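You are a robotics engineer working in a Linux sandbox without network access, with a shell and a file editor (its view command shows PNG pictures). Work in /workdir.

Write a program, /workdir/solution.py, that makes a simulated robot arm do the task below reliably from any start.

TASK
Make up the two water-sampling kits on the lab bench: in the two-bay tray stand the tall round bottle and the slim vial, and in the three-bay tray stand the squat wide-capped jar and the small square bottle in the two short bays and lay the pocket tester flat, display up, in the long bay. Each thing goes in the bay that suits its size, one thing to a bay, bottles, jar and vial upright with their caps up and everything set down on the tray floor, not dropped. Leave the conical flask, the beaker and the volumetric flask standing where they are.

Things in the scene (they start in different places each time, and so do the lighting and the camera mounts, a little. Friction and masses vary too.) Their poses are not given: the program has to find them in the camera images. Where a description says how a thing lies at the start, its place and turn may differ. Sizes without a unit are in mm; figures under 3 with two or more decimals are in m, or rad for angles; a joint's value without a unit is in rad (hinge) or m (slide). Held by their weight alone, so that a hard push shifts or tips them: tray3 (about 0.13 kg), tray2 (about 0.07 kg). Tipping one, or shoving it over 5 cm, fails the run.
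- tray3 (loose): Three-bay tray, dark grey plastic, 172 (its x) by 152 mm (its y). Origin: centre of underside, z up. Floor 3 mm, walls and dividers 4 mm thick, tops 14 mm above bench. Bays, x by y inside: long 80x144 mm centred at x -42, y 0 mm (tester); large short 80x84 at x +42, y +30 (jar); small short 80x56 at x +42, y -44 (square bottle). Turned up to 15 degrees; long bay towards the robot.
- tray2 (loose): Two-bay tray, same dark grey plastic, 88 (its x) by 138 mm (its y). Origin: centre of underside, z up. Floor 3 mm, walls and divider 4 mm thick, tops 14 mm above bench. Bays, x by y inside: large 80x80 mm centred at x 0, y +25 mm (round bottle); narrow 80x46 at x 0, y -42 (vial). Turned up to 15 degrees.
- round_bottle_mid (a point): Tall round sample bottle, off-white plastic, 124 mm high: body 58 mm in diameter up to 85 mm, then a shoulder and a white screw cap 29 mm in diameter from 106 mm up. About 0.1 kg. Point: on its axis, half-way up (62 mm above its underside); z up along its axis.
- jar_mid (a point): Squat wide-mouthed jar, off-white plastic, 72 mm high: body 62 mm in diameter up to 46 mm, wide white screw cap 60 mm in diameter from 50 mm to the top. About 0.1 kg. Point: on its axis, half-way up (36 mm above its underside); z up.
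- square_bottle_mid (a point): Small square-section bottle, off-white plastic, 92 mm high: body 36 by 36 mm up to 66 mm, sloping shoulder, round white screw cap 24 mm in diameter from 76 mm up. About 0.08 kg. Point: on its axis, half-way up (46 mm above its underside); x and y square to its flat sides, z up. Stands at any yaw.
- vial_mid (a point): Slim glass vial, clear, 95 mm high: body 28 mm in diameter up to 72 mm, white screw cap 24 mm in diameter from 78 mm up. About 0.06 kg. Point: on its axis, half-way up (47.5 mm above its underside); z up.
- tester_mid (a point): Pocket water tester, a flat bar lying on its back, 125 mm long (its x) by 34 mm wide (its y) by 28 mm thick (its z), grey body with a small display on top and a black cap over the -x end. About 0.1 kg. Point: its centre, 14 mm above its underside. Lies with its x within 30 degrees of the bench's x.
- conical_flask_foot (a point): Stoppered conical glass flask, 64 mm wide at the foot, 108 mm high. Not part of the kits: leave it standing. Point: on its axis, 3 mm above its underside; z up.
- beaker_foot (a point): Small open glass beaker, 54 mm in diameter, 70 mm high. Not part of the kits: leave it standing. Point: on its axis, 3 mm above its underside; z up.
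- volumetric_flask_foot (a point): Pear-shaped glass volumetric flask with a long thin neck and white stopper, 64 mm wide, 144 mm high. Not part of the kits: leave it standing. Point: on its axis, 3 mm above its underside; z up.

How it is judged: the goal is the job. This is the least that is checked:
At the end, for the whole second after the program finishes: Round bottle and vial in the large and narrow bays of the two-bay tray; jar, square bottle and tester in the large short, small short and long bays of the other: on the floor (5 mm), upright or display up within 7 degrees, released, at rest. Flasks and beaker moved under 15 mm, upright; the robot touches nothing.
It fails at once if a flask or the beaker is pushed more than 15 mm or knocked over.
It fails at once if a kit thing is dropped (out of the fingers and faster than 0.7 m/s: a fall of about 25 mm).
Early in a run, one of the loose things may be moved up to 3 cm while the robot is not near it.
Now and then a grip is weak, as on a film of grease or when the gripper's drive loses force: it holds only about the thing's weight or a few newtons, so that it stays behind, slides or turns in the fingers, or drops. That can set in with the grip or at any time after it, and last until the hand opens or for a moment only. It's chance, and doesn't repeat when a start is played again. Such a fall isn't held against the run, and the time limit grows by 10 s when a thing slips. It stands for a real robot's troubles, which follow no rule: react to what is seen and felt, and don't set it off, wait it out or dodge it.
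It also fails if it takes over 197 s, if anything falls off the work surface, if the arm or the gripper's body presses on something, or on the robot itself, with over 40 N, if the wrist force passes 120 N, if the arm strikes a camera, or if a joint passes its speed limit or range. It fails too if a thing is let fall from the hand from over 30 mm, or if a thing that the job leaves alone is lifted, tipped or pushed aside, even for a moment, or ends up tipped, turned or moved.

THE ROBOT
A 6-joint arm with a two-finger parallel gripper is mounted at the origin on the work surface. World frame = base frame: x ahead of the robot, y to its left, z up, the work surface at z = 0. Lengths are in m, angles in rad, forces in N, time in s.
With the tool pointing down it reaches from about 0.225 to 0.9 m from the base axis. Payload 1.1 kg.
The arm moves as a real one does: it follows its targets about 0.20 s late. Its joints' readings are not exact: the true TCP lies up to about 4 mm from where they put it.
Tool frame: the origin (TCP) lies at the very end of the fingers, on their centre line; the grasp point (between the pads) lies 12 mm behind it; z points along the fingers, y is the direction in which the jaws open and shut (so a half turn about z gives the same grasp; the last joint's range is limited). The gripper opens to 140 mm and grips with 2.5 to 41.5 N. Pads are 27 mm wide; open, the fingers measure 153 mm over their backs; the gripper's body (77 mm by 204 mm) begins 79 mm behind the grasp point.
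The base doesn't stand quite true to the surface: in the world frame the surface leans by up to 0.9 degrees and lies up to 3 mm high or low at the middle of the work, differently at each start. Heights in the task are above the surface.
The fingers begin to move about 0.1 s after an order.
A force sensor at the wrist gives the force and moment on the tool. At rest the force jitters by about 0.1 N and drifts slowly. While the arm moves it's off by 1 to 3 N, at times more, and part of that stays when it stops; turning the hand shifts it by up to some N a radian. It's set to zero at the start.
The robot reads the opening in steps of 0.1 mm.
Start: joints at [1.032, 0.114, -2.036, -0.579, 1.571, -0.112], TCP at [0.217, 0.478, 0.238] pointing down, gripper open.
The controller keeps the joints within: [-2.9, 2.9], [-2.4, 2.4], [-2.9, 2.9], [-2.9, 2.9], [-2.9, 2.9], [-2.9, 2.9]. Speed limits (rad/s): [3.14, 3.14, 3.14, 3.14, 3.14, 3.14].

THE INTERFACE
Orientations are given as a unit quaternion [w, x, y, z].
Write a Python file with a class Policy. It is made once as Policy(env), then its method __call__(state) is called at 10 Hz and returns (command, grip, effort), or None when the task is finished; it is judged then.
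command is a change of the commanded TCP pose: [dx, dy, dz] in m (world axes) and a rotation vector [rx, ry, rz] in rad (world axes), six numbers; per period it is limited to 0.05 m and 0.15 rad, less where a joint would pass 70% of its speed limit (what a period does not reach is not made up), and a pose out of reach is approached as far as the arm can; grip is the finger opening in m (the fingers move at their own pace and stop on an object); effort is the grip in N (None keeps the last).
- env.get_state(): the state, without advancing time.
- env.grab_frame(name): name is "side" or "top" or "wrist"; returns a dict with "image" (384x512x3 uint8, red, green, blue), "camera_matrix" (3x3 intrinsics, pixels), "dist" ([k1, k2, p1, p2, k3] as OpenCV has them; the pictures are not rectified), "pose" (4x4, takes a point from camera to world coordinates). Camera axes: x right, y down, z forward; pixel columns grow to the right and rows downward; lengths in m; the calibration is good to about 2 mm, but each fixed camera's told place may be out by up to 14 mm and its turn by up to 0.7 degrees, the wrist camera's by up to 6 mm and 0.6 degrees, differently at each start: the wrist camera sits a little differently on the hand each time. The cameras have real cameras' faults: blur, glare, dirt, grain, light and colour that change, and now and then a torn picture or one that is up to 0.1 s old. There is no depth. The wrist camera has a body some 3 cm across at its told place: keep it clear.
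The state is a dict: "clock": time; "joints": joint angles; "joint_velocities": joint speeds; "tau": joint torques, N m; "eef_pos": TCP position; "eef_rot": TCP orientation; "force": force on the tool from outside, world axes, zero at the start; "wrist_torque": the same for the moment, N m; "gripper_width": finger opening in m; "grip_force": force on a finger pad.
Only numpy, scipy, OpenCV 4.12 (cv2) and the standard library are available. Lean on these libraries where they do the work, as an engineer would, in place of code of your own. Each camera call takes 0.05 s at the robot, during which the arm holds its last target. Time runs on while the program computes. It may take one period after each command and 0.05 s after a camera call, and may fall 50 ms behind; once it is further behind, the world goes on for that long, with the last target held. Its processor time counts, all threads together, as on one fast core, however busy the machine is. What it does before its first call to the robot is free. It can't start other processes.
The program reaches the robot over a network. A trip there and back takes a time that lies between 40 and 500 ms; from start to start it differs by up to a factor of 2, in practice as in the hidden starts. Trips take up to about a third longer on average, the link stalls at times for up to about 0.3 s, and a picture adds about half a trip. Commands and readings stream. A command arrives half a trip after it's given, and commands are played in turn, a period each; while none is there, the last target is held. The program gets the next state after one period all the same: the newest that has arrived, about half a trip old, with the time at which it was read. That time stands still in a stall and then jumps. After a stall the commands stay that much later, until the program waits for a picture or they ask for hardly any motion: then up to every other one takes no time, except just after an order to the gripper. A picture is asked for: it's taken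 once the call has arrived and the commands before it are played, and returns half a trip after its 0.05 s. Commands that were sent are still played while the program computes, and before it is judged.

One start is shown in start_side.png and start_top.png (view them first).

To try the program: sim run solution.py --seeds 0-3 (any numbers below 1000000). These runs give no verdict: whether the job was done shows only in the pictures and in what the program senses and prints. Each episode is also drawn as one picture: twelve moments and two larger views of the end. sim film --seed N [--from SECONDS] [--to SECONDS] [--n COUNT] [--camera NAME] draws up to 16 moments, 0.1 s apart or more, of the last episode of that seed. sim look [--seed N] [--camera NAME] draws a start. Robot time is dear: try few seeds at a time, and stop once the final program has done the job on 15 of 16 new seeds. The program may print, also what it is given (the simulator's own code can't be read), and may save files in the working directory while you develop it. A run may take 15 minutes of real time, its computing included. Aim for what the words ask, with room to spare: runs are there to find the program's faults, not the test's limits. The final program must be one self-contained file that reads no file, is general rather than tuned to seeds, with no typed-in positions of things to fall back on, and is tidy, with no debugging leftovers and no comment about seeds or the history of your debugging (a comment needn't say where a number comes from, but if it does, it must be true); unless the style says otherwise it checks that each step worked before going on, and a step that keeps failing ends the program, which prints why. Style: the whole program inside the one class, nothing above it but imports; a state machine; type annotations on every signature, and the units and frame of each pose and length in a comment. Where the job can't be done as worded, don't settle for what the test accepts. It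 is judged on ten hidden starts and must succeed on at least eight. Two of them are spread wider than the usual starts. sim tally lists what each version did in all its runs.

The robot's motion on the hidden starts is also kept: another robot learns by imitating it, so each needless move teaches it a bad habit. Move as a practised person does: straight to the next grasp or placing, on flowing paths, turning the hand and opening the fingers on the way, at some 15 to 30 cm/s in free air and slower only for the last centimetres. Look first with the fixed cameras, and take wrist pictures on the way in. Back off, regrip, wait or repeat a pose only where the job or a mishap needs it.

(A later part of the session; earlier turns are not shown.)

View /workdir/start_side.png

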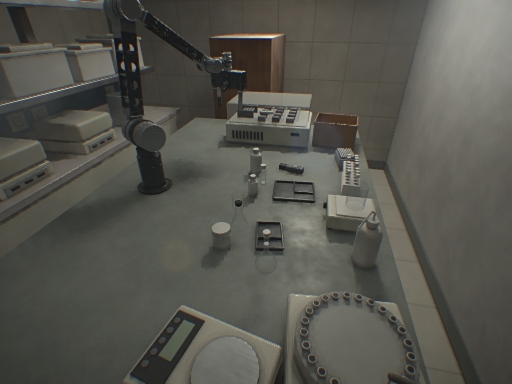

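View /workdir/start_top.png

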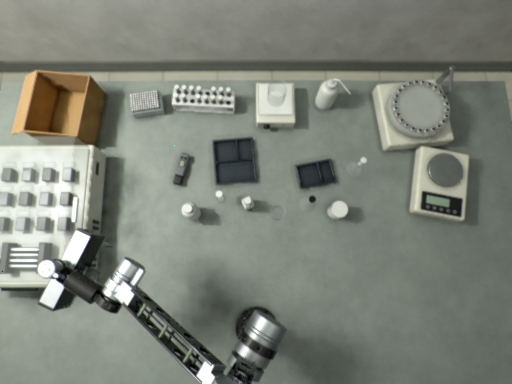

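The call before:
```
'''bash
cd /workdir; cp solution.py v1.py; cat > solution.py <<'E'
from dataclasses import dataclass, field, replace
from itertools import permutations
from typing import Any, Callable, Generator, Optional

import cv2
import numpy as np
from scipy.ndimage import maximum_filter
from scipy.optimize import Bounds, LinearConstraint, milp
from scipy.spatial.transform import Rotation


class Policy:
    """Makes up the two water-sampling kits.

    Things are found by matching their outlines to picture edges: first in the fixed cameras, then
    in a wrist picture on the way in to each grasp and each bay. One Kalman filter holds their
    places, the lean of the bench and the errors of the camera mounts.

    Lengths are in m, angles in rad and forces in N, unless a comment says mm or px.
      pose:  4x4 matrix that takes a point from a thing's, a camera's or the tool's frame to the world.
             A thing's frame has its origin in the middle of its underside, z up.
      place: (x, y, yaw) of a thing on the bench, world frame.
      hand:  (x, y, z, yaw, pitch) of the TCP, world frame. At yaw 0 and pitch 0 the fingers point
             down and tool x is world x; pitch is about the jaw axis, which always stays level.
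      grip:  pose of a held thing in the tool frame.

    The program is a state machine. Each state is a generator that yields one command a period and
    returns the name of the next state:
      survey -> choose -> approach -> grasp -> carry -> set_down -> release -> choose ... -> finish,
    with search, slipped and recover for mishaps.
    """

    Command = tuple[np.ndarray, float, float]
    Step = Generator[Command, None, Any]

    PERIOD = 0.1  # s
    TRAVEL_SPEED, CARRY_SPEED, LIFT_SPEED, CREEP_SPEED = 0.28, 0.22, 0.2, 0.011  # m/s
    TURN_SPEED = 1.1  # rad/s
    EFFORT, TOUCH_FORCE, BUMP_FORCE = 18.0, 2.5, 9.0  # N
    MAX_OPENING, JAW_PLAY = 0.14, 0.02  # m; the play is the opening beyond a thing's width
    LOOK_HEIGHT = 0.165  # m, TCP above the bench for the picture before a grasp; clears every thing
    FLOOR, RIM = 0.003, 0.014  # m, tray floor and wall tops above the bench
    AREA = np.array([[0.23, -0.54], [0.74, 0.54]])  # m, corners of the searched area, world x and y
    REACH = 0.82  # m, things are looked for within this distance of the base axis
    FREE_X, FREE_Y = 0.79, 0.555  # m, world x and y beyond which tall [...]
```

        scores, height = np.zeros((len(yaws), len(xs), len(ys))), thing.shape.prisms[:, 3].max()
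        for view in views:
            pixel = (view.pose[2, 3] - height) / view.matrix[0, 0]  # m that one px spans
            edges = view.coarse if step > 3.5 * pixel else view.fine
            # An outline keeps its form over a patch that is small as seen from the camera.
            patch = (0.18 if step < 0.003 else 0.25) * view.pose[2, 3] * np.sqrt(0.1 / height)
            for i in np.array_split(np.arange(len(xs)), np.ceil(step * len(xs) / patch)):
                for j in np.array_split(np.arange(len(ys)), np.ceil(step * len(ys) / patch)):
                    rows, columns = slice(i[0], i[-1] + 1), slice(j[0], j[-1] + 1)
                    spots = grid[rows, columns].reshape(-1, 2)
                    middle = spots.mean(0)
                    shifts = np.c_[spots - middle, self._bench(spots) - self._bench(middle)]
                    pose = self._pose(thing, np.r_[middle, 0])
                    for k, yaw in enumerate(yaws):
                        outline = self._outline(view, thing.shape, pose @ self._turn(yaw), 56)
                        scores[k, rows, columns] += self._score(view, edges, outline, shifts)[0].reshape(len(i), -1)
        best = np.where(np.linalg.norm(grid, axis=-1) < self.REACH, scores.max(0), -1)
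        tops = np.argwhere((best == maximum_filter(best, 7)) & (best > -0.1) & (best != 0))
        tops = tops[np.argsort(-best[tuple(tops.T)])[:count]]
        return [np.r_[grid[i, j], yaws[scores[:, i, j].argmax()]] for i, j in tops]

    def _polish(self, view: View, thing: Thing, place: np.ndarray) -> Match:
        """The best match within a grid step of a place."""
        yaws = thing.shape.yaws
        yaw_step = yaws[1] - yaws[0] if len(yaws) > 1 else 0.0
        for reach, swing in ((4.5, 0.4), (1.2, 0.14))[:2 if view.camera == "wrist" else 1]:  # mm, yaw steps
            steps = np.linspace(-reach, reach, 7)
            shifts, matches = self._box(steps, steps, (0,)), []
            for turn in np.unique(yaw_step * swing * np.array([-1, 0, 1])):
                outline = self._outline(view, thing.shape, self._pose(thing, place + [0, 0, turn]), 120)
                evidence, shown = self._score(view, view.fine, outline, shifts)
                k = evidence.argmax()
                matches.append(self.Match(thing, place + np.r_[shifts[k, :2], turn],
                                          self._quality(evidence[k], shown[k]), shown[k], evidence[k]))
            best = max(matches, key=lambda match: match.worth)
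            place = best.place
        return best

    def _assign(self, matches: list[Match]) -> dict[Thing, Match]:
        """The set of matches worth most that has each thing at most once and no two in one place."""
        if not matches:
            return {}
        solids = np.array([self._solids(match.thing, match.place)[0] for match in matches])
        inner = solids[:, 3:5].min(1)
        spines = (solids[:, 3:5] - inner[:, None])[:, None] * np.array([-1, 0, 1])[:, None]
        centres = np.array([solid[:2] + spine @ self._turn(solid[2])[:2, :2].T for solid, spine in zip(solids, spines)])
        gaps = self._beside(centres, solids).min(1) - (inner + solids[:, 5])[:, None]
        names = np.array([match.thing.name for match in matches])
        same = names[:, None] == names
        on_tray = np.outer([match.thing.packed or match.thing.loose for match in matches],
                           np.isin(names, [thing.tray for thing in self.kit]))
        clash = (np.minimum(gaps, gaps.T) < -0.004) & ~same & ~on_tray & ~on_tray.T
        unit = np.eye(len(names))
        rules = np.vstack([np.unique(same, axis=0)] + [unit[i] + unit[j] for i, j in np.argwhere(np.triu(clash))])
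        chosen = milp([-match.worth for match in matches], constraints=LinearConstraint(rules, ub=1),
                      integrality=np.ones(len(names)), bounds=Bounds(0, 1)).x
        return {self.things[match.thing.name]: match for match, share in zip(matches, chosen) if share > 0.5}

    def _find_from_afar(self, top: View, side: View) -> None:
        """Find the things in the top camera, bring the side camera to agree, and search both."""
        wanted = [thing for thing in self.things.values() if thing.name != "beaker"]  # too faint from afar
        peaks = {thing: self._peaks([top], thing, self.AREA, thing.shape.yaws, 0.005, 8) for thing in wanted}
        first = self._assign([self._polish(top, thing, place) for thing in wanted for place in peaks[thing]])
        anchors = {thing: match.place for thing, match in first.items() if match.quality > 0.45}
        shift = self._register(top, side, anchors) if anchors else np.zeros(3)
        matches = []
        for thing in wanted:
            places = ([place + shift for place in peaks[thing]] if thing.shape.flat
                      else self._peaks([top, side], thing, self.AREA, thing.shape.yaws, 0.005, 12))
            for place in places:
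                above, aside = self._polish(top, thing, place), self._polish(side, thing, place)
                matches.append(replace(above if above.quality > 0.3 else aside, worth=above.worth + aside.worth))
        for thing, match in self._assign(matches).items():
            thing.trust = 2 if match.worth > 0.4 else 0
            self._reset(thing, match.place, 0.005 if thing.trust else 0.02)
        self._drift(0.012)

    def _register(self, top: View, side: View, anchors: dict[Thing, np.ndarray]) -> np.ndarray:
        """Fit the fixed cameras' mounts to things found in the top one; returns how their places shift."""
        cov, things = self.cov.copy(), list(anchors)
        for thing, place in anchors.items():
            self.mean[thing.slot] = place
        self._fit(top, self.mean.copy(), lambda: self._outlines(top, things))
        prior, steps = self.mean.copy(), np.arange(-60, 61, 3)  # mm
        shifts = self._box(steps, steps, (0,))
        scores = sum(self._score(side, side.fine, outline, shifts)[0] for _, outline in self._outlines(side, things))
        self.mean[self.MOUNTS["side"]][:3] = -shifts[scores.argmax()] @ side.told[:3, :3]
        self._fit(side, prior, lambda: self._outlines(side, things))
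        self._aim(top)
        self.cov = cov
        return np.mean([self.mean[thing.slot] - place for thing, place in anchors.items()], 0) * [1, 1, 0]

    def _look(self) -> Step:
        """Take a wrist picture as the arm comes to rest; returns the things found in it."""
        yield from self._wait(lambda: self._lag() < 0.012, 0.7)
        view = self._view("wrist")
        if self._lag() > 0.005 and np.abs(self.state["joint_velocities"]).max() < 0.02:
            self.hand = self._hand_of(self._measured_pose())  # the controller has cut a move short
        return self._find_from_near(view)

    def _find_from_near(self, view: View) -> list[Thing]:
        """Update the things from a wrist picture; returns those found in it."""
        tool = view.told @ np.linalg.inv(self.wrist_mount)
        view = self._hide(view, [self._apply(tool, points) for points in self._gripper_in_sight()])
        if self.holding:
            self._find_in_hand(view, tool)
            held = self.target.standing.parts
            view = self._hide(view, [self._apply(tool @ self.plan.grip, part.vertices) for part in held])
        free = [thing for thing in self.things.values() if not (self.holding and thing is self.target)]
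        guesses = [thing for thing in free if not (thing.loose and thing.fallen)]
        guesses += [replace(thing, shape=shape) for thing in free if thing.loose and thing.fallen
                    for shape in (thing.standing, thing.fallen)]
        matches = [match for thing in guesses if not thing.shape.flat for match in self._matches(view, thing)]
        tall = {thing: (thing, self.mean[thing.slot]) for thing in free if thing.seen and not thing.shape.flat}
        tall.update({thing: (match.thing, match.place) for thing, match in self._assign(matches).items()})
        low = self._hide(view, [self._apply(self._pose(thing, place), part.vertices)
                                for thing, place in tall.values() if np.linalg.norm(place[:2] - view.pose[:2, 3]) < 0.3
                                for part in thing.shape.parts if part.opaque])
        matches += [match for thing in guesses if thing.shape.flat for match in self._matches(low, thing)]
        found = self._assign(matches)

        self._drift(0.0015)
        prior = self.mean.copy()
        for thing, match in found.items():
            same_spot = thing.known and np.linalg.norm((match.place - prior[thing.slot])[:2]) < 0.06
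            if not thing.known or self._surprise(match):
                self._reset(thing, match.place, 0.02)
                prior[thing.slot] = match.place
            self.mean[thing.slot], thing.shape = match.place, match.thing.shape
            thing.seen, thing.trust = True, 1 + thing.trust * bool(same_spot)
        self._fit(view, prior, lambda: self._outlines(view, list(found)))
        return list(found)

    def _gripper_in_sight(self) -> list[np.ndarray]:
        """The pieces of the gripper that the wrist camera sees, as points in the tool frame."""
        jaw = 500 * self.state["gripper_width"]  # mm, as are the coordinates below
        pieces = [self._box((-40, 33), (-102, 102), (-124,))]
        for sign in (-1, 1):
            pieces.append(np.vstack([self._box((-13.5, 13.5), (sign * jaw, sign * (jaw + thickness)), (z,))
                                     for thickness, z in ((6.5, 0), (16, -100))]))
            pieces.append(self._box((-20, 20), (sign * (jaw + 6), sign * (jaw + 42)), (-96, -120)))
        return pieces

    def _matches(self, view: View, thing: Thing) -> list[Match]:
        """Where a thing may be in a wrist picture: near its known place or, if in doubt, anywhere."""
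        shape, place, matches = thing.shape, self.mean[thing.slot], []
        outline = self._outline(view, shape, self._pose(thing), 40)
        shown = self._score(view, view.fine, outline, np.zeros((1, 3)))[1][0] * thing.known
        needed = self.target is not None and thing.name == (self.target.tray if self.holding else self.target.name)
        least = 0.25 if needed else 0.5
        if shown > least:
            yaws = shape.yaws
            if len(yaws) > 1 and (thing.seen or not thing.loose):
                yaws = place[2] + (yaws[1] - yaws[0]) / 2 * np.arange(-4, 5)
                if np.ptp(shape.yaws) > np.pi and not thing.seen:  # from afar its two ends look alike
                    yaws = np.r_[yaws, yaws + np.pi]
            for spot in [place, *self._peaks([view], thing, place[:2] + [[-0.05], [0.051]], yaws, 0.0025, 3)]:
                match = self._polish(view, thing, spot)
                expected = not self._surprise(match) and not thing.loose
                threshold = shape.threshold * (0.75 if expected and thing.packed else 1)
                if match.quality > threshold and match.shown > 0.8 * least:
                    match.worth += 0.3 * (thing.trust >= 2 and not thing.loose) + 0.1 * shown * expected
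                    matches.append(match)
        doubted = not thing.known or shown > 0.85 or (thing.trust < 2 and (shown > 0.5 or not shape.flat))
        if thing.packed or (self.holding and len(shape.yaws) > 4 and not needed):
            return matches
        if (doubted and not matches) or (thing.loose and not thing.seen):
            matches += self._matches_anywhere(view, thing)
        return matches

    def _matches_anywhere(self, view: View, thing: Thing) -> list[Match]:
        corners = np.array([[u, v, 1] for u in (30, 480) for v in (20, 330)])  # px
        rays = corners @ np.linalg.inv(view.matrix).T @ view.pose[:3, :3].T
        ground = view.pose[:2, 3] - rays[:, :2] * view.pose[2, 3] / np.minimum(rays[:, 2:], -0.5)
        in_sight = np.clip([ground.min(0), ground.max(0)], *self.AREA)
        if np.ptp(in_sight, axis=0).min() < 0.02 or view.pose[2, 2] > -0.85:
            return []
        yaws = thing.shape.yaws
        spots = self._peaks([view], thing, in_sight, yaws, 0.005 if len(yaws) > 1 else 0.0025, 5)
        matches = [self._polish(view, thing, spot) for spot in spots]
        return [match for match in matches if match.quality > 1.15 * thing.shape.threshold and match.shown > 0.6]

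    def _surprise(self, match: Match) -> bool:
        """Whether a match is further from the estimate than that can be wrong."""
        slot = match.thing.slot
        limit = 2.5 * np.sqrt(np.diag(self.cov)[slot]) + [0.001, 0.001, 0.02]
        return bool(np.any(np.abs(match.place - self.mean[slot]) > limit))

    def _find_in_hand(self, view: View, tool: np.ndarray) -> None:
        """Correct the grip if the held thing has slid down, or swung about the jaw axis."""
        pivot = np.array([0, 0, -0.012])  # tool frame
        down = -tool[2, :3]  # tool frame
        tried = []
        for swing in np.radians(np.arange(-40, 41, 5)):
            swung = np.eye(4)
            swung[:3, :3] = Rotation.from_rotvec([0, swing, 0]).as_matrix()
            swung[:3, 3] = pivot - swung[:3, :3] @ pivot
            slides = np.repeat(np.arange(-0.003, 0.028, 0.001), 7)
            shifts = slides[:, None] * down + np.tile(self._box(np.arange(-3, 4), (0,), (0,)), (len(slides) // 7, 1))
            outline = self._outline(view, self.target.standing, tool @ swung @ self.plan.grip, 120)
            quality = self._quality(*self._score(view, view.coarse, outline, shifts @ tool[:3, :3].T))
            merit = quality - 4 * np.abs(slides) - 10 * np.abs(shifts[:, 0] - slides * down[0]) - 0.13 * (swing != 0)
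            swung[:3, 3] += shifts[merit.argmax()]
            tried.append((merit.max(), swung, swing, shifts[merit.argmax()]))
        merit, change, swing, shift = max(tried, key=lambda entry: entry[0])
        self.dbg = merit, swing, shift
        if merit > 0.35:
            self.plan.grip = change @ self.plan.grip

    def _drift(self, shared: float) -> None:
        """Allow for an error (m) that all places share, as that of the joint readings in one picture."""
        own = np.zeros(len(self.mean))
        own[0], own[self.PLACES:] = 0.0007, [0.0007, 0.0007, 0.01] * len(self.things)
        self.cov += np.diag(own ** 2)
        for axis in (self.PLACES, self.PLACES + 1):
            self.cov[axis::3, axis::3] += shared ** 2

    def _calibrate_wrist(self, view: View) -> None:
        """Find the wrist camera's mount from the edges of the open fingers."""
        tool, jaw = self._measured_pose(), 500 * self.state["gripper_width"]  # jaw in mm
        self.wrist_mount = np.linalg.inv(tool) @ view.told
        # Straight edges in mm, tool frame, each running so that the finger is on its left in the picture.
        edges = np.array([
            [[10, jaw - 0.4, -4.1], [-10, jaw - 0.4, -4.1]], [[-10, -jaw - 0.4, -4.1], [10, -jaw - 0.4, -4.1]],
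            [[-12.3, jaw - 0.4, -6], [-12.3, jaw - 0.4, -38]], [[-12.3, -jaw - 0.4, -38], [-12.3, -jaw - 0.4, -6]],
            [[12.7, jaw + 8.6, -50], [12.7, jaw + 6.3, -5]], [[12.7, -jaw - 6.3, -5], [12.7, -jaw - 8.6, -50]]])
        points = self._apply(tool, 1e-3 * np.linspace(edges[:, 0], edges[:, 1], 16))
        pixels = self._project(view, points)
        sides = pixels[-1] - pixels[0]
        normals = np.tile(sides[:, ::-1] * [1, -1] / np.hypot(*sides.T)[:, None], (16, 1))
        outline = np.c_[points.reshape(-1, 3), normals, np.tile([0.0, 6.0], (len(normals), 1))]
        strong = view.gradient / np.sqrt((view.gradient ** 2).sum(-1, keepdims=True) + 100)
        prior, steps = self.mean.copy(), np.arange(-9, 9.1, 0.75)  # mm
        shifts = self._box(steps, steps, steps[::2])  # camera frame
        scores, _ = self._score(view, np.dstack([strong, view.fine[..., 2]]), outline[::5], -shifts @ view.pose[:3, :3].T)
        self.mean[self.MOUNTS["wrist"]][:3] = shifts[scores.argmax()]
        self._fit(view, prior, lambda: [(None, outline)])

    def _fit(self, view: View, prior: np.ndarray, outlines: Callable[[], list]) -> None:
        """Iterated Kalman update that pulls outlines (of a thing, or of the robot) onto edges."""
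        before = np.linalg.inv(self.cov)
        for reach in (3.0, 2.0, 1.5):  # px
            self._aim(view)
            information, pull = before.copy(), before @ (prior - self.mean)
            for thing, outline in outlines():
                offsets, weights = self._edge_offsets(view, outline, reach)
                slopes = self._slopes(view, thing, outline)
                information += slopes.T @ (weights[:, None] * slopes)
                pull += slopes.T @ (weights * offsets)
            self.mean += np.linalg.solve(information, pull)
        self.cov = np.linalg.inv(information)
        self._aim(view)

    def _edge_offsets(self, view: View, outline: np.ndarray, reach: float) -> tuple[np.ndarray, np.ndarray]:
        """Offset (px, inward) from each outline point to its edge, and the weight (1/px^2) of that."""
        steps, normals = np.arange(-reach, reach + 0.1, 0.25), outline[:, None, 3:5]
        pixels = (self._project(view, outline[:, :3])[:, None] + steps[:, None] * normals).astype(np.float32)
        across = (cv2.remap(view.gradient, pixels, None, cv2.INTER_CUBIC) * normals).sum(-1)
        best = np.maximum(across * outline[:, 5:6], -across * outline[:, 6:7]).argmax(1)
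        clear = (cv2.remap(view.fine, pixels, None, cv2.INTER_LINEAR)[..., :2] * normals).sum(-1)
        clear = clear[np.arange(len(best)), best]
        length = np.where(clear > 0, outline[:, 5], outline[:, 6]).clip(0) * (0 < best) * (best < len(steps) - 1)
        return steps[best], 0.15 * length * clear ** 4 / (1 + (2 * steps[best] / reach) ** 2)

    def _slopes(self, view: View, thing: Optional[Thing], outline: np.ndarray) -> np.ndarray:
        """How each outline point moves along its normal (px) with each entry of the filter's state."""
        local = (outline[:, :3] - view.pose[:3, 3]) @ view.pose[:3, :3]  # camera frame
        normals = outline[:, 3:5] * np.diag(view.matrix)[:2]
        towards = np.c_[normals, -(normals * local[:, :2]).sum(1) / local[:, 2]] / local[:, 2:]
        slopes = np.zeros((len(outline), len(self.mean)))
        slopes[:, self.MOUNTS[view.camera]] = -np.c_[towards, np.cross(local, towards)]
        if thing is not None:
            world, place = towards @ view.pose[:3, :3].T, self.mean[thing.slot]
            arm = outline[:, :2] - place[:2]
            slopes[:, thing.slot] = np.c_[world[:, :2], arm[:, 0] * world[:, 1] - arm[:, 1] * world[:, 0]]
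            slopes[:, self.BENCH] = world[:, 2:] * np.r_[1, place[:2] - self.AREA.mean(0)]
        return slopes

    # ---------------------------------------------------------------- choosing grasps
    # Costs are in m: the extra travel that it is worth to avoid something.

    def _play(self, width: float) -> float:
        """The opening with which the fingers pass a thing of some width."""
        return min(width + self.JAW_PLAY, self.MAX_OPENING)

    def _hands(self, pose: np.ndarray, grip: np.ndarray, turns: int, width: float,
               others: list[np.ndarray]) -> tuple[np.ndarray, np.ndarray, np.ndarray]:
        """The hands that hold a thing at a pose, or turned about its z in equal steps.

        Also each hand's distance from each of the others (groups of prisms), and the cost of its posture.
        """
        tools = [pose @ self._turn(2 * np.pi * k / turns) @ np.linalg.inv(grip) for k in range(turns)]
        hands, shape = np.array([self._hand_of(tool) for tool in tools]), self._hand_points(self._play(width))
        points = np.array([self._apply(tool, shape) for tool in tools])
        room = np.ones((len(hands), len(others)))
        for k, solids in enumerate(others):
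            if np.linalg.norm(solids[0, :2] - pose[:2, 3]) < 0.27:
                room[:, k] = np.maximum(self._beside(points, solids), points[..., 2:] - solids[:, 6]).min((1, 2))
        beyond = (np.maximum(points[..., :2] - [self.FREE_X, self.FREE_Y], 0) * (points[..., 2:] < 0.17)).max(1)
        twist = np.abs(hands[:, 3] - np.arctan2(hands[:, 1], hands[:, 0]))  # about the last joint's angle
        wrist = np.array([np.linalg.norm(tool[:2, 3] - 0.28 * tool[:2, 2]) for tool in tools])  # from the base axis
        cost = (3 * beyond[:, 0] + (beyond[:, 1] / 0.02) ** 3 + 0.012 * twist ** 2 + 100 * (twist > 2.4)
                + 10 * np.maximum(np.abs(wrist - 0.55) - 0.26, 0))
        return hands, room, cost

    @staticmethod
    def _crowding(room: np.ndarray) -> np.ndarray:
        """Cost of hands by their distances from other things."""
        return (np.maximum(0.02 - room.min(-1, initial=1.0), 0) / 0.02) ** 3

    def _options(self, thing: Thing, at_pick: list[np.ndarray], at_put: list[np.ndarray]) -> list[tuple]:
        """For each grasp: its grip, width and cost, and the hands at the pick and at the bay."""
        pose, bay, options = self._pose(thing) @ thing.shape.rest, self._bay_pose(thing), []
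        for x, z, yaw, pitch, width, cost in thing.shape.grasps:
            grip = np.linalg.inv(self._tool_pose(np.array([x, 0, z, yaw, pitch])))
            options.append((grip, width, cost, self._hands(pose, grip, thing.shape.turns, width, at_pick),
                            self._hands(bay, grip, thing.turns, width, at_put)))
        return options

    def _neighbours(self, thing: Thing) -> list[Thing]:
        return [other for other in self.things.values() if other.known and other is not thing]

    def _around_bay(self, thing: Thing) -> list[np.ndarray]:
        return [self._solids(other) for other in self._neighbours(thing) if other.name != thing.tray]

    def _best_first(self, ready: list[Thing]) -> Thing:
        """The first thing of the order that needs least travel and leaves the hand most room."""
        bays = {thing: self._bay(thing) for thing in ready}
        packed = {thing: self._solids(replace(thing, shape=thing.standing, packed=True), bays[thing]) for thing in ready}
        tables, costs = {}, {}
        for thing in ready:
            others, movers = self._neighbours(thing), [other for other in ready if other is not thing]
            solids = [self._solids(other) for other in others] + [packed[other] for other in movers]
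            tables[thing] = others, movers, self._options(thing, solids, solids)

        def cost(thing: Policy.Thing, done: frozenset) -> float:
            if (thing, done) not in costs:
                others, movers, options = tables[thing]
                there = np.array([other not in done for other in others] + [other in done for other in movers])
                not_tray = np.array([other.name != thing.tray for other in others + movers])
                doubt = 0.1 * (len(ready) - len(done)) * (thing.trust < 2 and not thing.seen)
                costs[thing, done] = doubt + min(
                    own + (self._crowding(pick[1][:, there]) + pick[2]).min()
                    + (self._crowding(put[1][:, there & not_tray]) + put[2]).min()
                    for _, _, own, pick, put in options)
            return costs[thing, done]

        def total(order: tuple) -> float:
            starts = [self.hand] + [bays[thing] for thing in order]
            return sum(np.linalg.norm(self.mean[thing.slot][:2] - starts[i][:2]) + cost(thing, frozenset(order[:i]))
                       for i, thing in enumerate(order))

        return min(permutations(ready), key=total)[0]

    def _plan(self, thing: Thing) -> Plan:
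        """The grasp and placing of a thing with most room and least turning."""
        plans, at_pick = [], [self._solids(other) for other in self._neighbours(thing)]
        for grip, width, own, pick, put in self._options(thing, at_pick, self._around_bay(thing)):
            (picks, pick_room, pick_cost), (puts, put_room, put_cost) = pick, put
            to_pick = self._crowding(pick_room) + pick_cost + 0.05 * np.abs(picks[:, 3] - self.hand[3])
            to_put = self._crowding(put_room) + put_cost + 0.04 * np.abs(puts[:, 3] - picks[:, 3, None])
            costs = own + to_pick[:, None] + to_put
            i, j = np.unravel_index(costs.argmin(), costs.shape)
            clearance = min(pick_room[i].min(initial=1.0), put_room[j].min(initial=1.0))
            plans.append((costs[i, j], self.Plan(grip, width, picks[i], puts[j], clearance)))
        return min(plans, key=lambda entry: entry[0])[1]

    def _best_put(self) -> np.ndarray:
        """The hand that sets the held thing down in the middle of its bay."""
        thing, plan = self.target, self.plan
        puts, room, cost = self._hands(self._bay_pose(thing), plan.grip, thing.turns, plan.width, self._around_bay(thing))
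        plan.put = puts[(self._crowding(room) + cost + 0.1 * np.abs(puts[:, 3] - plan.put[3])).argmin()]
        return plan.put

    # ---------------------------------------------------------------- motion

    def _command(self, hand: np.ndarray) -> Command:
        turn = self._tool_pose(hand)[:3, :3] @ self._tool_pose(self.hand)[:3, :3].T
        change = np.r_[hand[:3] - self.hand[:3], Rotation.from_matrix(turn).as_rotvec()]
        self.hand = hand.copy()
        return change, self.opening, self.EFFORT

    def _lag(self) -> float:
        """How far the hand, turn included, still is from its last command."""
        behind = self._hand_of(self._measured_pose()) - self.hand
        return float(np.linalg.norm(behind * [1, 1, 1, 0.15, 0.15]))

    def _wait(self, done: Callable[[], bool], limit: float) -> Step:
        """Hold still until something is so, for a limit in s at most; returns whether it is."""
        for _ in range(round(limit / self.PERIOD)):
            if done():
                break
            yield self._command(self.hand)
        return done()

    def _open(self, width: float) -> Step:
        """Open the fingers from a thing of some width."""
        self.opening = min(width + 0.8 * self.JAW_PLAY, self.MAX_OPENING)
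        yield from self._wait(lambda: self.state["gripper_width"] > min(width + 0.002, self.opening - 0.001), 1.5)

    def _ramp(self, duration: float) -> np.ndarray:
        """Progress from 0 to 1, period by period, of a move that takes a duration in s at full speed."""
        periods = max(duration / self.PERIOD, 1e-6)
        ease = np.hanning(int(np.clip(4 * np.sqrt(periods), 1, 5)) + 2)[1:-1]
        speed = np.convolve(np.clip(periods - np.arange(np.ceil(periods)), 0, 1), ease)
        return np.cumsum(speed) / speed.sum()

    def _skyline(self, hands: np.ndarray, margin: float) -> np.ndarray:
        """For each hand on a way, the lowest world z at which it and its load pass over all within a margin."""
        shape = self._hand_points(self.state["gripper_width"])
        if self.holding:
            load = np.vstack([part.vertices for part in self.target.standing.parts[:2]])
            shape = np.vstack([shape, self._apply(self.plan.grip, np.vstack([load, load[:24] * [0.4, 0.4, 1]]))])
        points = np.array([self._apply(self._tool_pose(hand), shape) for hand in hands])
        midway = np.min([np.linalg.norm(hands[:, :2] - end[:2], axis=1) for end in hands[[0, -1]]], 0) > 0.035
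        lifts = np.full(len(hands), -1.0)
        for thing in self.things.values():
            if self.holding and thing is self.target:
                continue
            solids = self._solids(thing)
            if thing.known and np.linalg.norm(hands[:, :2] - solids[0, :2], axis=1).min() < 0.33:
                near = self._beside(points, solids) < margin + (0.025 if margin > 0.01 and not thing.seen else 0)
                lifts = np.maximum(lifts, np.where(near, solids[:, 6] - points[..., 2:], -1.0).max((1, 2)))
            if thing.trust < 2:  # it could stand anywhere
                top = self._bench(hands) + thing.standing.prisms[:, 3].max()
                lifts = np.maximum(lifts, np.where(midway, top - points[..., 2].min(1), -1.0))
        lifts = np.maximum(lifts, np.where(midway, self._bench(hands) + 0.03 - points[..., 2].min(1), -1.0))
        return hands[:, 2] + lifts + 0.02

    def _travel(self, goal: np.ndarray, margin: float, opening: Optional[float] = None, leave: float = -1.0,
                stay_high: bool = False, alarm: Callable[[], bool] = lambda: False) -> Step:
        """Move to a hand in one flowing path: rising, crossing and sinking overlap as far as things allow.

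        The hand keeps a level margin from things, crosses only once it is above the world z to leave at,
        and takes a new opening on the way. Returns False, having braked, if the alarm went off.
        """
        start, goal = self.hand.copy(), goal.copy()
        change = goal - start
        distance, turn = np.linalg.norm(change[:2]), np.linalg.norm(change[3:])
        sweep = distance + 0.05 * turn
        shares = np.linspace(0, 1, int(sweep / 0.015) + 2)
        skyline = self._skyline(start + shares[:, None] * change, margin)
        if stay_high:
            goal[2] = max(goal[2], skyline[-1])
        skyline[0] = max(skyline[0], leave)
        skyline = maximum_filter(skyline, 3) if sweep > 0.006 else np.full(len(shares), -1.0)
        apex = max(start[2], goal[2], skyline.max())
        rise, sink = (self._ramp((apex - z) / self.LIFT_SPEED) for z in (start[2], goal[2]))
        speed = self.CARRY_SPEED if self.holding else self.TRAVEL_SPEED
        cross = self._ramp(max(distance / speed, turn / self.TURN_SPEED))
        clock = np.arange(len(rise) + len(cross) + len(sink))

        def path(cross_at: int, sink_at: int) -> Optional[np.ndarray]:  # in periods; None if it is not clear
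            up, over, down = (np.interp(clock - at, np.arange(len(ramp)), ramp, left=0)
                              for ramp, at in ((rise, 0), (cross, cross_at), (sink, sink_at)))
            hands = start + over[:, None] * change
            hands[:, 2] = start[2] + up * (apex - start[2]) - down * (apex - goal[2])
            between = np.minimum(over, 1 - over) * sweep > 0.003
            clear = np.all(hands[between, 2] >= np.interp(over[between], shares, skyline) - 0.004)
            return hands[:max(len(rise), cross_at + len(cross), sink_at + len(sink))] if clear else None

        cross_at = next(at for at in range(len(rise) + 1) if path(at, len(clock)) is not None)
        earliest = max(len(rise) - 2, cross_at + len(cross) - len(sink), 0)
        hands = next(hands for at in range(earliest, len(clock) + 1) if (hands := path(cross_at, at)) is not None)
        for i, hand in enumerate(hands):
            if alarm():
                if self.state["force"][2] < self.BUMP_FORCE / 2:
                    yield self._command((self.hand + hand) / 2)
                return False
            if opening is not None and i >= min(cross_at + 4, len(hands) - 1):
                self.opening = opening
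            yield self._command(hand)
        return True
E
python3 - <<'E'
s=open('wrap.txt').read()
s=s.replace("'put_back'","'slipped'").replace("getattr(t,'rest',None)","t.shape is t.fallen").replace("packed=[","loose=[t.name for t in self.kit if t.loose],packed=[")
i=s.index("        if self.holding and hasattr(self,'in_hand')");j=s.index("        return found")
s=s[:i]+"        if self.holding: self.notes.append('        look   in hand %s'%np.round(((np.linalg.inv(self.frames[-1]['grip'])@self.plan.grip)[[0,2,0],[3,3,2]])*[1e3,1e3,57],1))\n"+s[j:]
s=s.replace("self.q[thing.name]=max(self.q.get(thing.name,0),","k=thing.name+('/' if thing.shape is thing.fallen else '');self.q[k]=max(self.q.get(k,0),").replace("self.things[n]","self.things[n.strip('/')]").replace("%(n[:4],","%(n[:4]+n[-1].strip('abcdefghijklmnopqrstuvwxyz'),")
open('wrap.txt','w').write(s)
s=open('off.py').read().replace("p._measured_hand()","p._hand_of(p._measured_pose())").replace("t.parts,T,300","t.shape,T,300").replace("' '.join('%s %.2f'%(k.name[:4],m.worth) for k,m in p.survey.items())","''");open('off.py','w').write(s)
s=open('show.py').read().replace("if r is not None: p.things[n].rest=r","if r: p.things[n].shape=p.things[n].fallen\n    for n in f.get('loose',[]): p.things[n].loose=True").replace("    ex=[]\n","    ex=[]\n    if f['holding']: p.things[f['target']].shape=p.things[f['target']].standing\n");open('show.py','w').write(s)
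s=open('scan.py').read().replace("('recover','search')","('recover','search','slipped')");open('scan.py','w').write(s)
E
python3 -c "import solution;solution.Policy(None)"; ./go.sh 9-12 | grep -v drawn; python3 scan.py 9 10 11 12;  python3 notes.py 9 10 11 12 | grep -v -e ' -> release' -e 'grasp.* -> carry' -e '-> set_down' -e 'release.*choose'
```

```text
seed 9: ran (55.14 s, 4.63 s of it while the program computed)
  peaks (forces smoothed over 0.04 s; joint_speed as a share of its limit): {'wrist_N': 17.69, 'joint_speed': 0.41}
  printed:
    Both kits are made up.
    LOG 131125894 sur app gra car set rel app gra car set rel app gra car set rel app gra car set rel app gra car set rel fin
seed 10: ran (48.24 s, 4.09 s of it while the program computed)
  peaks (forces smoothed over 0.04 s; joint_speed as a share of its limit): {'wrist_N': 12.22, 'joint_speed': 0.48}
  printed:
    Both kits are made up.
    LOG 95662118 sur app gra car set rel app gra car set rel app gra car set rel app gra car set rel app gra car set rel fin
seed 11: ran (56.44 s, 5.1 s of it while the program computed)
  peaks (forces smoothed over 0.04 s; joint_speed as a share of its limit): {'wrist_N': 15.72, 'joint_speed': 0.43}
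  printed:
    Both kits are made up.
    LOG 138901355 sur app gra car set rel app gra car set rel app gra car set rel app gra car set rel app gra car set rel fin
seed 12: ran (47.72 s, 3.72 s of it while the program computed)
  peaks (forces smoothed over 0.04 s; joint_speed as a share of its limit): {'wrist_N': 18.25, 'joint_speed': 0.44}
  printed:
    Both kits are made up.
    LOG 96662408 sur app gra car set rel app gra car set rel app gra car set rel app gra car set rel app gra car set rel fin
4 run
9 vial@7 w27.4 dz-0.9 F15 | jar@17 w61.6 dz0.7 F13 | test@27 w33.9 dz1.9 F17 | squa@36 w36.0 dz-1.2 F11 | roun@46 w57.3 dz-1.9 F17
10 vial@7 w27.4 dz-0.3 F8 | squa@16 w36.0 dz-2.4 F9 | roun@24 w57.5 dz-2.3 F9 | test@33 w33.9 dz1.7 F12 | jar@41 w61.2 dz1.3 F9
11 test@7 w33.9 dz1.3 F16 | squa@17 w36.0 dz-2.3 F9 | vial@27 w27.5 dz0.1 F13 | roun@36 w57.6 dz-1.0 F14 | jar@46 w61.6 dz0.3 F9
12 vial@7 w27.4 dz6.8 F18 | roun@14 w57.7 dz2.5 F14 | squa@21 w36.0 dz-2.1 F8 | test@31 w33.8 dz0.6 F11 | jar@40 w61.5 dz1.2 F10
== seed 9
  0.0 survey None -> choose
        look 0.13s bench [ 0.8 -0.6  2.4] vial* 0.75 [-15  10  -1] | coni* 0.84 [-6 -4  0] | volu 0.45  | beak 0.42 
  1.2 approach vial -> grasp pick [ 0.401  0.315  0.044  1.038 -0.   ] put [ 0.526  0.027  0.046  1.037 -0.   ] w 0.028 clr 0.023
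        look 0.15s bench [-1.7 -4.1  4.8] volu 0.29  | beak* 0.38 [427  20  -1] | two-* 0.65 [ 7  4 -3]
        look   in hand [-3. -6.  0.]
        look 0.14s bench [-1.4 -3.7  5. ] vial* 0.77 [ 1 -1  0] | volu 0.27  | beak 0.00  | two-* 0.75 [ 0 -1  0]
        look 0.15s bench [-0.8 -3.7  1.6] jar* 0.87 [-4 -3  0] | volu 0.32  | beak* 0.66 [2 1 1] | thre* 0.75 [2 1 2] | test* 0.91 [-2 -4 -1]
 12.8 approach jar -> grasp pick [ 0.402 -0.154  0.025  0.519 -0.   ] put [ 0.583 -0.077  0.028  0.393 -0.   ] w 0.062 clr 0.022
        look 0.13s bench [-1.3 -2.2 -0.4] vial* 0.77 [0 1 0] | volu 0.23  | thre* 0.74 [-2  0  0] | two-* 0.70 [0 1 0]
        look   in hand [-1.  1.  0.]
        look 0.10s bench [-1.4 -6.1  2. ] jar* 0.83 [ 0  0 -1] | volu 0.29  | two-* 0.67 [-1  0  0]
        look 0.09s bench [-1.  -9.   0.2] roun* 0.68 [-3  1 -1] | volu 0.37  | test* 0.84 [2 2 0]
 22.1 approach tester -> grasp pick [ 0.494 -0.374  0.007 -0.35  -0.   ] put [ 0.502 -0.117  0.01  -1.438 -0.   ] w 0.034 clr 0.017
        look 0.10s bench [ -0.8 -10.    0.9] jar* 0.62 [0 0 0] | volu 0.21  | thre* 0.68 [-1 -1  0]
        look   in hand [1. 1. 0.]
        look 0.13s bench [ -0.2 -11.7   1.9] volu 0.20  | thre* 0.68 [0 0 0] | test* 0.69 [1 1 0]
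        look 0.17s bench [-0.3 -9.   3. ] jar* 0.66 [2 0 0] | squa* 0.66 [-2 -2 -2] | roun* 0.73 [ 0 -1  1] | volu 0.31  | thre* 0.72 [2 1 0] | test* 0.70 [2 0 0]
 32.1 approach square bottle -> grasp pick [ 0.402 -0.26   0.048 -1.059 -0.   ] put [ 0.593 -0.151  0.049 -1.442 -0.   ] w 0.036 clr 0.015
        look 0.08s bench [ 0.2 -9.   3.3] volu 0.52  | thre* 0.73 [-2 -1  0]
        look   in hand [-1. -1.  0.]
        look 0.09s bench [ -0.9 -10.3   3.7] squa* 0.63 [1 0 0] | volu 0.29 
        look 0.06s bench [ -0.6 -11.6   3.5] roun* 0.65 [3 2 0] | volu 0.32 
 41.5 approach round bottle -> grasp pick [ 0.373 -0.339  0.055 -1.297 -0.   ] put [ 0.522  0.098  0.057 -1.112 -0.   ] w 0.058 clr 0.043
        look 0.12s bench [ -1.4 -12.3   2.6] vial* 0.79 [-4 -2  0] | volu 0.62  | beak* 0.54 [-4 -3  0] | two-* 0.69 [-4 -3  0]
        look   in hand [-1. -1.  0.]
        look 0.11s bench [ -1.6 -12.8   3.1] roun* 0.52 [ 2 -1  0] | vial* 0.62 [0 0 0] | volu 0.29  | two-* 0.59 [0 0 0]
        look 0.13s bench [ -1.8 -13.3   3.3] roun* 0.77 [0 0 0] | vial* 0.80 [0 0 0] | volu 0.62  | beak* 0.53 [0 0 0] | two-* 0.69 [0 0 0]
 52.1 finish round bottle -> done
== seed 10
  0.0 survey None -> choose
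        look 0.10s bench [-0.5 -9.1  1. ] jar* 0.87 [-5 -8  0] | roun* 0.75 [ -5 -10  -1] | vial* 0.73 [-6 -6  0] | coni* 0.83 [-3 -6  0] | beak 0.27 
  0.9 approach vial -> grasp pick [ 0.452  0.009  0.042  0.786 -0.   ] put [ 0.676 -0.167  0.043  0.691 -0.   ] w 0.028 clr 0.024
        look 0.09s bench [-0.6 -6.8  0.8] roun* 0.75 [0 2 1] | beak 0.30  | two-* 0.81 [3 2 0]
        look   in hand [-1.  0.  0.]
        look 0.06s bench [-0.3 -6.5  1.4] vial* 0.60 [1 0 0] | beak 0.00  | two-* 0.75 [0 0 0]
        look 0.12s bench [-0.3 -5.1  3.4] squa* 0.64 [ 1  1 -1] | vial* 0.87 [1 1 0] | beak 0.26  | test* 0.80 [-11  11  -3]
 11.9 approach square bottle -> grasp pick [ 0.542 -0.344  0.033 -0.009 -0.   ] put [ 0.66   0.031  0.037 -0.168 -0.   ] w 0.036 clr 0.039
        look 0.09s bench [ 0.3 -4.9  4.6] beak 0.16  | thre* 0.75 [ 3  0 -1] | two-* 0.80 [-2 -2  0]
        look   in hand [-3. -4.  0.]
        look 0.07s bench [-0.2 -5.5  4. ] squa* 0.43 [1 0 0] | beak 0.28 
        look 0.16s bench [-0.5 -6.3  3.7] jar* 0.65 [0 0 0] | squa* 0.72 [2 1 0] | roun* 0.68 [1 0 0] | beak 0.48  | thre* 0.65 [0 1 0] | two-* 0.76 [1 0 0] | test* 0.79 [-1 -1  2]
 20.9 approach round bottle -> grasp pick [ 0.541 -0.101  0.054 -0.267 -0.   ] put [ 0.668 -0.1    0.056 -0.619 -0.   ] w 0.058 clr 0.021
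        look 0.13s bench [-0.9 -7.4  3.5] squa* 0.70 [0 0 0] | vial* 0.75 [ 0 -1  0] | beak 0.32  | two-* 0.77 [-1  0  0] | test* 0.74 [-1  0  0]
        look   in hand [-2. -4.  0.]
        look 0.08s bench [-0.9 -7.   4.3] roun* 0.58 [2 0 0] | vial* 0.53 [-1  1  0] | beak 0.30  | two-* 0.78 [0 0 0]
        look 0.09s bench [-0.8 -8.2  3.6] beak 0.00  | test* 0.87 [4 2 0]
 28.7 approach tester -> grasp pick [ 0.499 -0.259  0.013  0.39  -0.   ] put [ 0.589  0.09   0.017  1.389 -0.   ] w 0.034 clr 0.015
        look 0.12s bench [ 0.1 -9.2  3.8] jar* 0.83 [-3 -3  0] | squa* 0.76 [-2 -4  0] | beak 0.26  | thre* 0.92 [-2 -3  0]
        look   in hand [2. 0. 0.]
        look 0.11s bench [ 0.5 -8.7  3.7] beak 0.33  | thre* 0.82 [ 0 -1  0] | test* 0.79 [ 2 -1  0]
        look 0.12s bench [ 0.1 -8.9  3.5] jar* 0.91 [1 1 0] | beak 0.77  | thre* 0.86 [1 1 0] | test* 0.79 [1 1 0]
 37.8 approach jar -> grasp pick [ 0.467  0.101  0.027  1.049 -0.   ] put [ 0.676  0.102  0.028  0.866 -0.   ] w 0.062 clr 0.017
        look 0.08s bench [-0.2 -9.   3.5] beak 0.31  | thre* 0.77 [-1  0  0]
        look   in hand [-2.  0.  0.]
        look 0.04s bench [ 0.1 -8.8  3.5] jar* 0.82 [1 0 0] | beak 0.22 
        look 0.13s bench [-0.4 -8.6  3.6] jar* 0.89 [1 1 0] | squa* 0.67 [0 1 0] | beak 0.24  | thre* 0.79 [0 0 0] | test* 0.75 [0 0 0]
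 45.3 finish jar -> done
== seed 11
  0.0 survey None -> choose
        look 0.25s bench [ -2.2  -1.1 -11.2] squa 0.93  | vial 0.38  | volu 0.29  | beak 0.51  | test* 0.80 [10 -4  3]
  1.1 approach tester -> grasp pick [ 0.493  0.449  0.008  2.065 -0.   ] put [ 0.63   0.181  0.014  1.319 -0.   ] w 0.034 clr 0.017
        look 0.24s bench [ -2.2   4.  -14.2] squa* 0.65 [ -9  83 -45] | vial 0.38  | volu 0.30  | beak 0.32  | thre* 0.86 [ 4 -1  0]
        look   in hand [0. 0. 0.]
        look 0.21s bench [ -1.6   4.2 -14.3] squa 0.85  | vial 0.25  | volu 0.21  | beak 0.25  | thre* 0.84 [0 0 0] | test* 0.78 [2 0 0]
        look 0.27s bench [ -2.7   5.5 -14.9] squa* 0.68 [-1 -1  0] | vial 0.38  | volu 0.31  | beak 0.42  | thre* 0.86 [-1  0  0] | test* 0.76 [-1  0  0]
 12.5 approach square bottle -> grasp pick [ 0.545  0.285  0.028  0.543 -0.   ] put [ 0.703  0.116  0.035 -0.246 -0.   ] w 0.036 clr 0.029
        look 0.16s bench [ -1.9   4.  -14.9] vial 0.37  | volu 0.38  | beak 0.23  | thre* 0.72 [1 2 0] | test* 0.83 [0 3 0]
        look   in hand [-2. -2.  0.]
        look 0.15s bench [ -1.9   2.8 -12. ] squa* 0.55 [2 0 1] | vial 0.32  | volu 0.20  | beak 0.24  | thre* 0.64 [0 0 0]
        look 0.21s bench [-2.6  1.9 -9.3] vial* 0.71 [ 2 -6 -2] | coni* 0.83 [-1  2  0] | volu 0.39  | beak* 0.49 [436 317   2] | thre* 0.79 [0 0 0] | two-* 0.81 [-2  0 -1] | test* 0.76 [1 0 0]
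 22.3 approach vial -> grasp pick [ 0.496  0.067  0.039 -0.297 -0.   ] put [ 0.603 -0.114  0.044 -0.192 -0.   ] w 0.028 clr 0.024
        look 0.12s bench [-3.5  2.5 -7.5] volu 0.26  | beak 0.31  | two-* 0.69 [2 1 0]
        look   in hand [-0. -2.  0.]
        look 0.12s bench [-3.2  2.5 -7.5] vial* 0.50 [ 0 -1  0] | volu 0.25  | beak 0.00  | two-* 0.64 [0 0 0]
        look 0.10s bench [-3.9  5.  -5.2] jar* 0.87 [-5  1  0] | roun* 0.72 [  3 -21   1] | volu* 0.53 [-200 -320    1] | beak 0.26 
 31.7 approach round bottle -> grasp pick [ 0.407 -0.3    0.052  0.012 -0.   ] put [ 0.617 -0.047  0.055  0.599 -0.   ] w 0.058 clr 0.019
        look 0.19s bench [-4.   4.8 -5. ] volu 0.41  | beak 0.21  | two-* 0.77 [0 0 0] | test* 0.60 [0 2 1]
        look   in hand [-2. -3.  0.]
        look 0.10s bench [-3.4  5.  -4.6] roun* 0.66 [2 0 0] | volu 0.34  | beak 0.00 
        look 0.06s bench [-3.9  5.4 -3.7] jar* 0.86 [0 0 0] | volu* 0.76 [ 0  0 -2] | beak 0.24 
 41.9 approach jar -> grasp pick [ 0.44  -0.405  0.023  0.526 -0.   ] put [ 0.724  0.192  0.026  0.804 -0.   ] w 0.062 clr 0.017
        look 0.07s bench [-4.3  5.4 -4.2] beak 0.26  | thre* 0.83 [-2 -2  0]
        look   in hand [-2. -1.  0.]
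        look 0.04s bench [-4.3  5.4 -4.1] jar* 0.86 [1 0 1] | beak 0.21 
        look 0.13s bench [-4.7  5.5 -3.9] jar* 0.89 [  0   1 -47] | squa* 0.72 [-1 -1 -2] | beak 0.24  | thre* 0.77 [0 0 0] | test* 0.62 [-2 -2  0]
 53.4 finish jar -> done
== seed 12
  0.0 survey None -> choose
        look 0.10s bench [-1.7 -3.   4.3] roun* 0.81 [ -4 -16   0] | vial* 0.69 [ -2 -11   0] | beak* 0.57 [363 135   2] | two-* 0.77 [  2 -11   0]
  0.9 approach vial -> grasp pick [ 0.424  0.057  0.041  1.052 -0.   ] put [ 0.529  0.019  0.043  1.105 -0.   ] w 0.028 clr 0.029
        look 0.08s bench [-2.4 -4.2  3.8] beak 0.38  | two-* 0.72 [1 1 0]
        look   in hand [0. 0. 0.]
        look 0.07s bench [-3.5 -6.7 -1. ] vial* 0.82 [ 2 -3  0] | beak 0.11  | two-* 0.52 [3 0 1]
        look 0.13s bench [ -1.6  -6.3 -14. ] roun* 0.74 [-2  2  1] | vial* 0.83 [2 4 0] | beak 0.44  | thre* 0.64 [-1  3 -2] | two-* 0.74 [0 1 0]
 10.4 approach round bottle -> grasp pick [ 0.511 -0.084  0.054  1.058 -0.   ] put [ 0.546  0.088  0.055  0.865 -0.   ] w 0.058 clr 0.030
        look 0.07s bench [ -0.8 -10.2 -13.6] squa* 0.61 [-2 -3  1] | beak* 0.44 [-4 -2 -1] | two-* 0.81 [-3 -2  0]
        look   in hand [0. 0. 0.]
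        look 0.06s bench [  1.   -9.2 -13.8] squa* 0.63 [ 1 -1  1] | roun* 0.63 [ 1 -1  1] | vial 0.23 
        look 0.06s bench [  0.9 -10.7 -13.3] squa* 0.76 [-2 -1  0] | coni* 0.81 [2 3 0] | two-* 0.80 [-2  0  0]
 18.1 approach square bottle -> grasp pick [ 0.551  0.189  0.033  0.663 -0.   ] put [ 0.642 -0.283  0.041 -0.173 -0.   ] w 0.036 clr 0.017
        look 0.04s bench [  1.3 -10.1 -14.1] thre* 0.83 [5 5 0]
        look   in hand [-1. -2.  0.]
        look 0.07s bench [  2.2 -12.1 -14.1] squa* 0.68 [ 1  0 -1] | thre* 0.71 [ 0 -1  0]
        look 0.05s bench [  1.5  -8.1 -12.7] test* 0.81 [ 2  0 -2]
 27.3 approach tester -> grasp pick [ 0.487 -0.472  0.022 -0.031 -0.   ] put [ 0.572 -0.221  0.022 -1.74  -0.   ] w 0.034 clr 0.014
        look 0.08s bench [  2.1  -8.9 -12.4] squa* 0.73 [1 0 1] | thre* 0.77 [1 0 0]
        look   in hand [ 1. -4.  0.]
        look 0.13s bench [  2.5  -9.2 -12.5] squa* 0.62 [1 0 0] | thre* 0.74 [0 0 0] | test* 0.71 [1 0 0]
        look 0.02s bench [  1.2  -1.5 -10.2] jar* 0.81 [17 10  1]
 36.3 approach jar -> grasp pick [ 0.397 -0.398  0.031 -1.287 -0.   ] put [ 0.661 -0.206  0.032 -1.217 -0.   ] w 0.062 clr 0.018
        look 0.12s bench [  0.8  -1.7 -10.3] squa* 0.77 [-1  1  0] | thre* 0.76 [-1  1  0] | test* 0.54 [-1  1  0]
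        look   in hand [ 0. -4.  0.]
        look 0.08s bench [ 1.2  0.1 -9.1] jar* 0.67 [1 0 0] | squa* 0.65 [0 0 0] | thre* 0.74 [ 0 -1  0]
        look 0.09s bench [ 1.   0.2 -9. ] jar* 0.92 [0 1 0] | squa* 0.76 [0 1 0] | thre* 0.73 [0 1 0] | test* 0.70 [0 0 0]
 44.8 finish jar -> done
```

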